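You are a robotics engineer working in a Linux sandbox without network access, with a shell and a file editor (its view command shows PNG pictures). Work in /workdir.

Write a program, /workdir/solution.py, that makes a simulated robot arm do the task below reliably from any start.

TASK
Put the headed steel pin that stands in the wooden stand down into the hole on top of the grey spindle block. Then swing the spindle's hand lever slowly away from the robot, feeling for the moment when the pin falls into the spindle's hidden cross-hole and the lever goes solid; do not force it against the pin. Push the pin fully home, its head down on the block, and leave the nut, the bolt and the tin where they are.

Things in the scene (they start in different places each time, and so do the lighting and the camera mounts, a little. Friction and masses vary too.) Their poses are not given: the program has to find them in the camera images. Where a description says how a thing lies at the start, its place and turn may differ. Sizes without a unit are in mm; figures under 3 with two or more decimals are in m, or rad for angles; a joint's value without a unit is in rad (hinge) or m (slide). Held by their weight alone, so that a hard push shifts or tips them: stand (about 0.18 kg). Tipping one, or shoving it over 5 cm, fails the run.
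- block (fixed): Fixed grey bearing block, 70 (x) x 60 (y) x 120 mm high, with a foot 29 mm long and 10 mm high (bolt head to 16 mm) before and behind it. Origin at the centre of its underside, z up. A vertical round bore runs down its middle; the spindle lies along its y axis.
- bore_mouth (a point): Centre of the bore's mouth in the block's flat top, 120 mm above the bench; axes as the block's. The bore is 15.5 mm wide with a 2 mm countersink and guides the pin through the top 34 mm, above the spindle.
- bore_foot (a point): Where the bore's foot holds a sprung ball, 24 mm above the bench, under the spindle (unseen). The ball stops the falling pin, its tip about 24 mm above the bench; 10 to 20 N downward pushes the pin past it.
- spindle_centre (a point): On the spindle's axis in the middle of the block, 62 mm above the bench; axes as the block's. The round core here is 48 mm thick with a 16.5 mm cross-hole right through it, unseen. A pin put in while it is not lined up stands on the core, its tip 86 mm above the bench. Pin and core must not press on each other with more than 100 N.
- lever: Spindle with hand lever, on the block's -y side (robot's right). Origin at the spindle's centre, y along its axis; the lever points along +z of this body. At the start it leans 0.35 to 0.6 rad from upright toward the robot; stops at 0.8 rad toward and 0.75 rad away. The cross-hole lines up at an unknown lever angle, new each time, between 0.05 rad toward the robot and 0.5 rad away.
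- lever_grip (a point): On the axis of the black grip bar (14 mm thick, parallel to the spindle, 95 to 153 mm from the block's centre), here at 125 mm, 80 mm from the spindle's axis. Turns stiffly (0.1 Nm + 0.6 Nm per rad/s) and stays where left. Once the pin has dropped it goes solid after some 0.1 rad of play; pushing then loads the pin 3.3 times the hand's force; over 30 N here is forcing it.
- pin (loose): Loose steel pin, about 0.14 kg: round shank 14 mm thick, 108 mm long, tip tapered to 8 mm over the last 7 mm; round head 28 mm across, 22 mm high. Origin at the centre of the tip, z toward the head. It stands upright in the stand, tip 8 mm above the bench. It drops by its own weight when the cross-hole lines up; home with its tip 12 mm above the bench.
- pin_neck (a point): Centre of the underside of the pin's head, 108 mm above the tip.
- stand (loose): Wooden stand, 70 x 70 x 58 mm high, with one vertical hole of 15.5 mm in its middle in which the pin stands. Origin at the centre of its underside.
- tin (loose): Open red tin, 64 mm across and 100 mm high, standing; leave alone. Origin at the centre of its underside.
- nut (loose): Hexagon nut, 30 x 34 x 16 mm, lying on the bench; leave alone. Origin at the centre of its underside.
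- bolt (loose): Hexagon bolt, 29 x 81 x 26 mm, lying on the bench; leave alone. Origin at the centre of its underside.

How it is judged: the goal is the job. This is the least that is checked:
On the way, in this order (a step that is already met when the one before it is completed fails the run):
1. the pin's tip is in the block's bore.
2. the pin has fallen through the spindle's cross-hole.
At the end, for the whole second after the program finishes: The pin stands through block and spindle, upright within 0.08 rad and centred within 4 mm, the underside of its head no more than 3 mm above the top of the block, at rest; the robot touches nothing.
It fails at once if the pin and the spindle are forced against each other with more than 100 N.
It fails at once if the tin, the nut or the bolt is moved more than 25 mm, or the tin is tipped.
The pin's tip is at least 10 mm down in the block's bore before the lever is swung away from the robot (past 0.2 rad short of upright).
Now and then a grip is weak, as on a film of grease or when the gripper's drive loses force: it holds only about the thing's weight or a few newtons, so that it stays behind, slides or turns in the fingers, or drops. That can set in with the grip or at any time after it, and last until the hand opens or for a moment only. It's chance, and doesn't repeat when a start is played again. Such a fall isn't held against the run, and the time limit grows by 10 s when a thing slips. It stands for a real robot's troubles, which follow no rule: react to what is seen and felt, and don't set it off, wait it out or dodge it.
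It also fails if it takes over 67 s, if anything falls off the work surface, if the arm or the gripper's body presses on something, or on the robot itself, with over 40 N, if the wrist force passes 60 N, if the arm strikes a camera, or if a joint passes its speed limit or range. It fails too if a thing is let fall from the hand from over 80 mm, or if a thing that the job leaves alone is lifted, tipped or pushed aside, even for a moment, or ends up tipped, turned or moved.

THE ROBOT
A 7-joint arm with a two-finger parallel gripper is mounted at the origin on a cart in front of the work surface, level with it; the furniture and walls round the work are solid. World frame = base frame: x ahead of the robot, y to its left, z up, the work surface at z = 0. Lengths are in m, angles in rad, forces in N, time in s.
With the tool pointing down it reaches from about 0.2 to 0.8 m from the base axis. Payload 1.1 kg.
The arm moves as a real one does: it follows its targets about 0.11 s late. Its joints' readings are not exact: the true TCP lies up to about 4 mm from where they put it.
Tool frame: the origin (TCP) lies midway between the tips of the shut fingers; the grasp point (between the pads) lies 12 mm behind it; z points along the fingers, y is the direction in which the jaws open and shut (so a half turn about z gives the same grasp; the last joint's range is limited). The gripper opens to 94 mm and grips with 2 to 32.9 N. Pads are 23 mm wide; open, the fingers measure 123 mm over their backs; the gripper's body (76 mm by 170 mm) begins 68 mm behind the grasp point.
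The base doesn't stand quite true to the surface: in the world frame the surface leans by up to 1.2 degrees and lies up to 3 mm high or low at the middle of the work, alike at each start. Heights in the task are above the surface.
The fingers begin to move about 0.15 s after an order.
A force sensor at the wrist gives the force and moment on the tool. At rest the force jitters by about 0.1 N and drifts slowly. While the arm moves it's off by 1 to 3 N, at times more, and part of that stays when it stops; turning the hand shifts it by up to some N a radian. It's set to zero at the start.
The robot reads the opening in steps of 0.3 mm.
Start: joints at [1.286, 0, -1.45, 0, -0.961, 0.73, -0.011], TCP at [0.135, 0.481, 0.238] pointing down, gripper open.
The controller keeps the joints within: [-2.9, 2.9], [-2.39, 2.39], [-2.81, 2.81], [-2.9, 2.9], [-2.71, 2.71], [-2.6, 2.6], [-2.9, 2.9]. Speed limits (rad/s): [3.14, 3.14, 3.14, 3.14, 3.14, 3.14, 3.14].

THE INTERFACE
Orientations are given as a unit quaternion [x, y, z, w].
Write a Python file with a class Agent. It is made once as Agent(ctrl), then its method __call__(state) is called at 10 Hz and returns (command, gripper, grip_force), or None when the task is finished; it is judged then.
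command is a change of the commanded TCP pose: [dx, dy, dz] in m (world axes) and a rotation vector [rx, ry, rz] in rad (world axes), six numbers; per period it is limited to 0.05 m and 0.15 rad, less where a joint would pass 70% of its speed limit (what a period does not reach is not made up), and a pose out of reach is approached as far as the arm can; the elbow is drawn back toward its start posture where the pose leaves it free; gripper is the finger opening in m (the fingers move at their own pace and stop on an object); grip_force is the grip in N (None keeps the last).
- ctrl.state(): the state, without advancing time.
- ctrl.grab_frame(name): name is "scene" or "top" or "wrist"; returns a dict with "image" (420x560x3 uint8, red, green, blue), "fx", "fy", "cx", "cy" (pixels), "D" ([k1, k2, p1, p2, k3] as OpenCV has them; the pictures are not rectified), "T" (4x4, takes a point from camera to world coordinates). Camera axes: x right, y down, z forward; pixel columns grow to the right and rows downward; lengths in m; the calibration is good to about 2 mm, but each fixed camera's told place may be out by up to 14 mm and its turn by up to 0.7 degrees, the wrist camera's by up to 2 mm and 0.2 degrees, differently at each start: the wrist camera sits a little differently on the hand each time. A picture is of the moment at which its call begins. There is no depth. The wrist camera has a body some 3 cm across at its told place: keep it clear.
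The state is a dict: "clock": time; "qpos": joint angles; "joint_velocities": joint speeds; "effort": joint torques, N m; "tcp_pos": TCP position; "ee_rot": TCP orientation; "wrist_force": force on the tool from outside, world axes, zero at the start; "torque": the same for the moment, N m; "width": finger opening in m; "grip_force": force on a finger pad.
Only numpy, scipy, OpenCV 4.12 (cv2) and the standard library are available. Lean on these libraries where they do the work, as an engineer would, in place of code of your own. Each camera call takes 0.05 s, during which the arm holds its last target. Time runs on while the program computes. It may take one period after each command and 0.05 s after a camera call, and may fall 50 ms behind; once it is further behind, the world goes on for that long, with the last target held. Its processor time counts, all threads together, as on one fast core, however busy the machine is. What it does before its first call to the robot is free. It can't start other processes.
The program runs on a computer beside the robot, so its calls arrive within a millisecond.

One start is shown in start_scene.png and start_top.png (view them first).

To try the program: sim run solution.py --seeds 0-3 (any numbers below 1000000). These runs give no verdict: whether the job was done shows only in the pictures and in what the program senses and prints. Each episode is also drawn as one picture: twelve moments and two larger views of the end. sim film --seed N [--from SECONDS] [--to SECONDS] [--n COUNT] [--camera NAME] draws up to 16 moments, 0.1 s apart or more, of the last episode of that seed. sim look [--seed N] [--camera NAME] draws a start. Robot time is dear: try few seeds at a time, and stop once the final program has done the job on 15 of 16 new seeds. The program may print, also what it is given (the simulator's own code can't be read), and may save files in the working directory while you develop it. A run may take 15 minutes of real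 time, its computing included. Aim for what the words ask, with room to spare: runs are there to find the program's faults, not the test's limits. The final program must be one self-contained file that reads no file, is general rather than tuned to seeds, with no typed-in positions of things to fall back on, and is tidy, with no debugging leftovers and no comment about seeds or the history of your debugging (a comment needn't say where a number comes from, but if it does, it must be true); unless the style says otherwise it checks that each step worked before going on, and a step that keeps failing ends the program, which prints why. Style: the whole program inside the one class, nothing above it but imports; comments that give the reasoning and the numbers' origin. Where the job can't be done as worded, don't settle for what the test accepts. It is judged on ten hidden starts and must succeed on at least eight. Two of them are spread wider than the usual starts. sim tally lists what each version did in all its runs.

View /workdir/start_scene.png

View /workdir/start_top.png

```bash
cd /workdir; ls -la; sim --help; sim run --help; sim film --help; sim look --help; nproc; python3 -c "import cv2,scipy,numpy;print(cv2.__version__,scipy.__version__,numpy.__version__)"
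```

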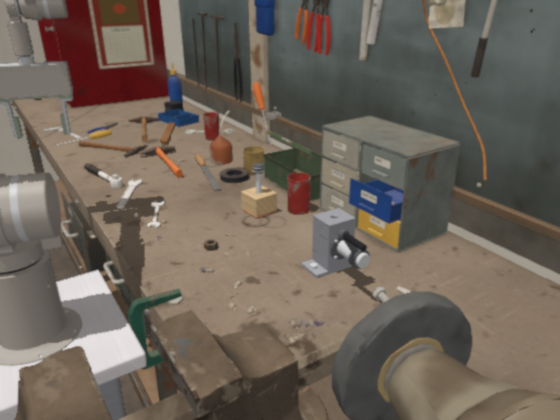

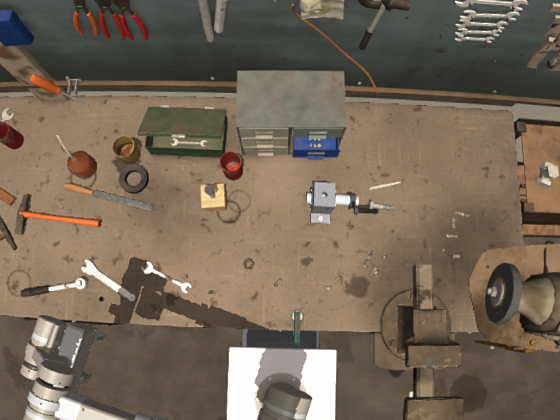

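```text
total 600
drwxr-xr-x  3 agent agent   4096 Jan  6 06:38 .
drwxr-xr-x 23 root  root    4096 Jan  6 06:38 ..
drwxr-xr-x  2 agent agent   4096 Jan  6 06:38 pics
-rw-r--r--  1 agent agent 276857 Jan  1  1970 start_scene.png
-rw-r--r--  1 agent agent 323186 Jan  1  1970 start_top.png
usage: sim [-h] {run,look,film,tally} ...

positional arguments:
  {run,look,film,tally}

options:
  -h, --help            show this help message and exit
usage: sim run [-h] [--seeds SEEDS] [--film] program

positional arguments:
  program

options:
  -h, --help     show this help message and exit
  --seeds SEEDS
  --film
usage: sim film [-h] [--seed SEED] [--from START] [--to STOP] [--n N]
                [--camera CAMERA]

options:
  -h, --help       show this help message and exit
  --seed SEED
  --from START
  --to STOP
  --n N
  --camera CAMERA
usage: sim look [-h] [--seed SEED] [--camera CAMERA]

options:
  -h, --help       show this help message and exit
  --seed SEED
  --camera CAMERA
4
4.12.0 1.16.1 2.3.5
```

```bash
cd /workdir; for s in 1 2 3 4 5 6; do sim look --seed $s --camera top; done; sim look --seed 1 --camera wrist; sim look --seed 1; ls pics
```

```text
picture: /workdir/pics/look_1.png
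picture: /workdir/pics/look_2.png
picture: /workdir/pics/look_3.png
picture: /workdir/pics/look_4.png
picture: /workdir/pics/look_5.png
picture: /workdir/pics/look_6.png
picture: /workdir/pics/look_7.png
picture: /workdir/pics/look_8.png
look_1.png
look_2.png
look_3.png
look_4.png
look_5.png
look_6.png
look_7.png
look_8.png
```

```bash
cd /workdir; python3 -c "
import cv2,numpy as np
I=[cv2.imread(f'pics/look_{i}.png') for i in range(1,9)]
print([i.shape for i in I])
cv2.imwrite('m.png',np.vstack([np.hstack(I[0:3]),np.hstack(I[3:6]),np.hstack([I[6],I[7],I[7]*0])]))"
```

View /workdir/m.png

```text
[(420, 560, 3), (420, 560, 3), (420, 560, 3), (420, 560, 3), (420, 560, 3), (420, 560, 3), (420, 560, 3), (420, 560, 3)]
```

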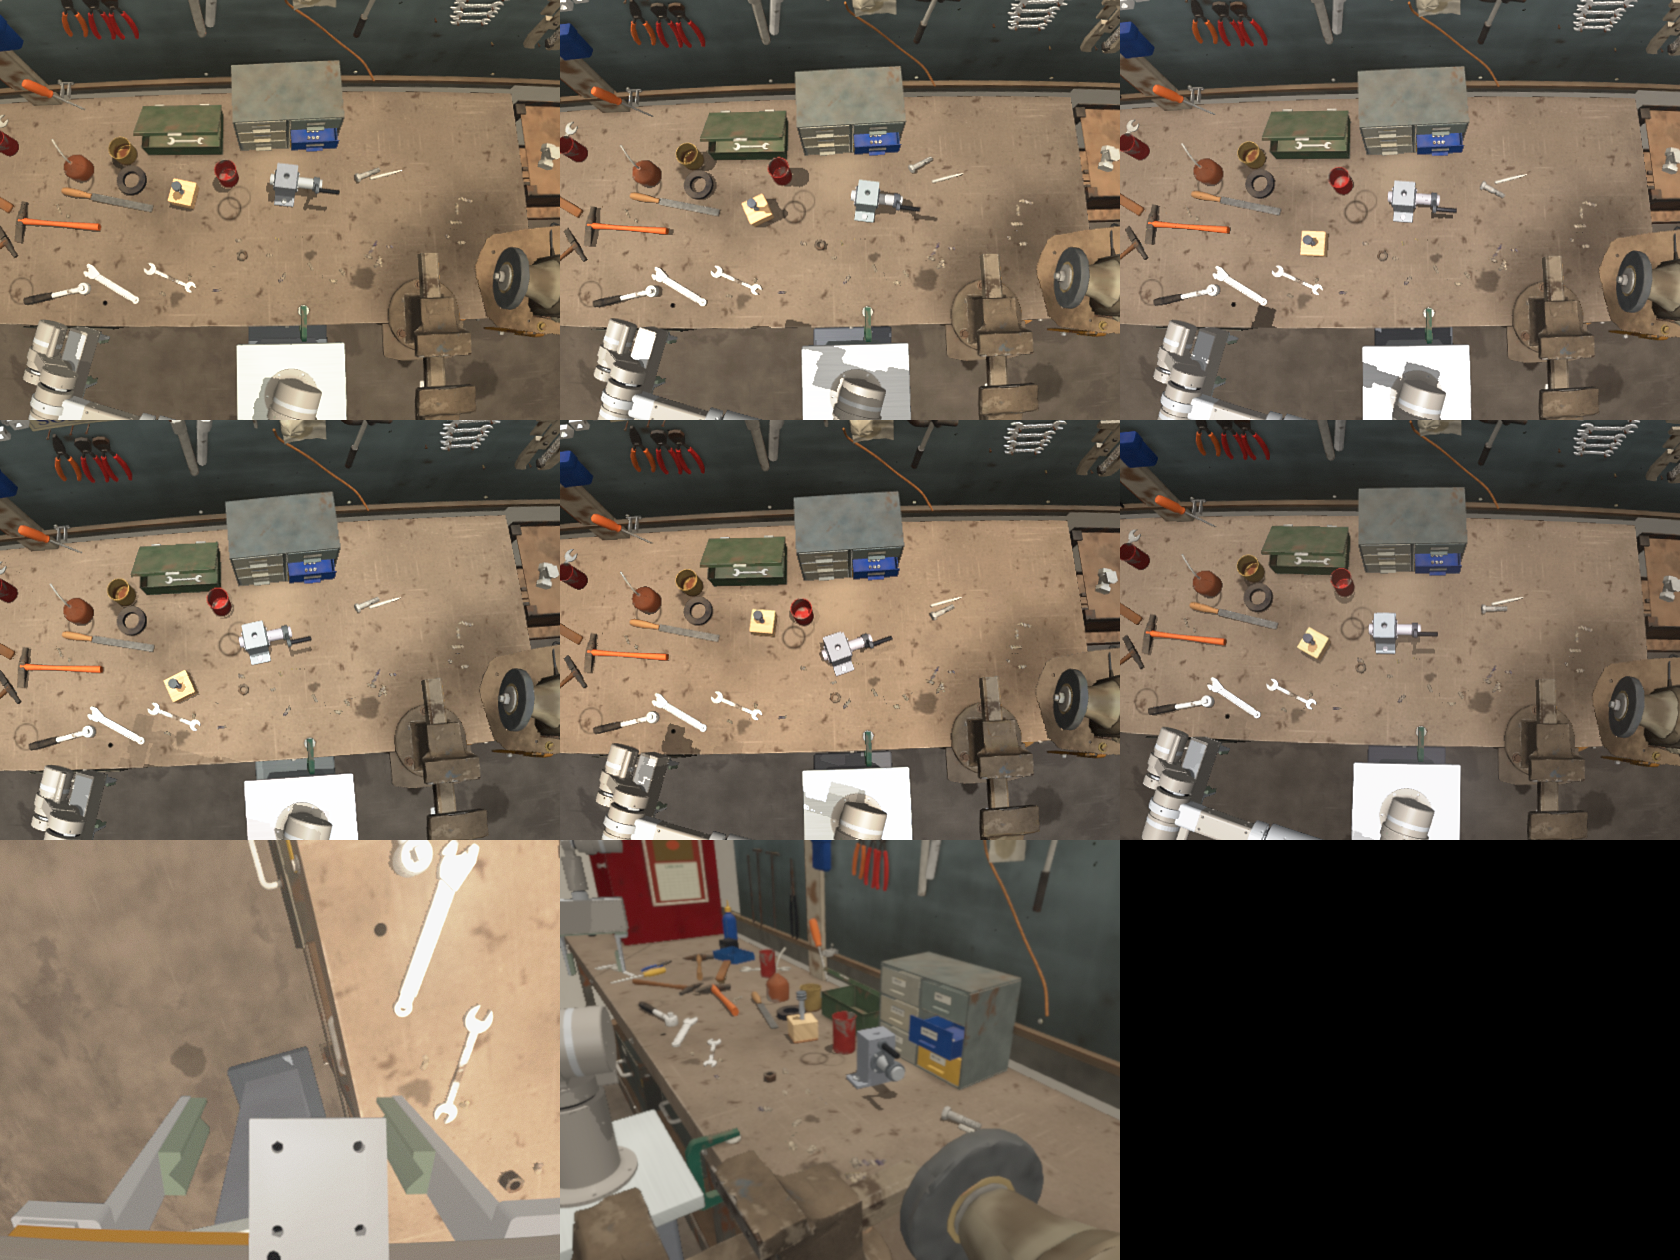

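```bash
cd /workdir; mkdir -p d; cat > probe0.py <<'E'
import numpy as np, pickle
from scipy.spatial.transform import Rotation as R
np.set_printoptions(precision=4,suppress=True,linewidth=160)
class Agent:
    def __init__(s,c):
        s.c=c; st=c.state(); print(st)
        F={n:c.grab_frame(n) for n in('scene','top','wrist')}
        for n,f in F.items(): print(n,{k:v for k,v in f.items() if k!='image'})
        T=np.eye(4);T[:3,:3]=R.from_quat(st['ee_rot']).as_matrix();T[:3,3]=st['tcp_pos']
        print(T);print(np.linalg.inv(T)@np.array(F['wrist']['T']))
        pickle.dump(F,open('d/p0_%d.pkl'%(F['top']['T'][0][3]*1e6),'wb'))
    def __call__(s,st): return None
E
sim run probe0.py --seeds 1
```

```text
seed 1: ran (1.45 s)
  peaks (forces smoothed over 0.04 s; joint_speed as a share of its limit): {'wrist_N': 0.02, 'joint_speed': 0.0}
  printed:
    {'clock': 0.0, 'qpos': array([ 1.2865,  0.001 , -1.4515,  0.0001, -0.9613,  0.7296, -0.0105]), 'joint_velocities': array([-0.0007, -0.    ,  0.0012,  0.0014,  0.    ,  0.0001,  0.001 ]), 'effort': array([ -0.0424, -20.9001,  15.7907,  -0.4471,   1.313 ,   0.0186,   0.0068]), 'tcp_pos': array([0.135 , 0.481 , 0.2377]), 'ee_rot': array([-0.604 ,  0.797 , -0.0005, -0.0008]), 'wrist_force': array([0., 0., 0.]), 'torque': array([ 0.0048, -0.011 ,  0.0033]), 'grip_force': 0.0, 'width': 0.09396}
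    scene {'fx': 495.1217048071296, 'fy': 495.1217048071296, 'cx': 285.9635503343125, 'cy': 203.4375305991848, 'D': array([0.0534, 0.    , 0.    , 0.    , 0.    ]), 'T': array([[ 0.8357, -0.2289,  0.4992, -0.0062],
           [-0.5491, -0.3269,  0.7692, -0.8552],
           [-0.0128, -0.9169, -0.3989,  0.56  ],
           [ 0.    ,  0.    ,  0.    ,  1.    ]])}
    top {'fx': 460.7695074623074, 'fy': 460.7695074623074, 'cx': 284.5751946413573, 'cy': 212.06070931568897, 'D': array([-0.1428,  0.    ,  0.    ,  0.    ,  0.    ]), 'T': array([[-0.0187, -0.9832,  0.1814,  0.2787],
           [-0.9997,  0.0218,  0.0148,  0.006 ],
           [-0.0185, -0.1811, -0.9833,  1.3855],
           [ 0.    ,  0.    ,  0.    ,  1.    ]])}
    wrist {'fx': 304.9264356446646, 'fy': 304.9264356446646, 'cx': 276.8161290256902, 'cy': 212.43049169839594, 'D': array([-0.0525,  0.    ,  0.    ,  0.    ,  0.    ]), 'T': array([[ 0.9627, -0.2571, -0.0841,  0.1485],
           [-0.2705, -0.9152, -0.2988,  0.5642],
           [-0.0002,  0.3104, -0.9506,  0.3903],
           [ 0.    ,  0.    ,  0.    ,  1.    ]])}
    [[-0.2704 -0.9628 -0.0006  0.135 ]
     [-0.9628  0.2704 -0.0018  0.481 ]
     [ 0.0019  0.0001 -1.      0.2377]
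     [ 0.      0.      0.      1.    ]]
    [[ 0.0002  0.9512  0.3087 -0.0835]
     [-1.      0.0001  0.0001  0.0096]
     [ 0.0001 -0.3087  0.9512 -0.1528]
     [ 0.      0.      0.      1.    ]]
1 run
```

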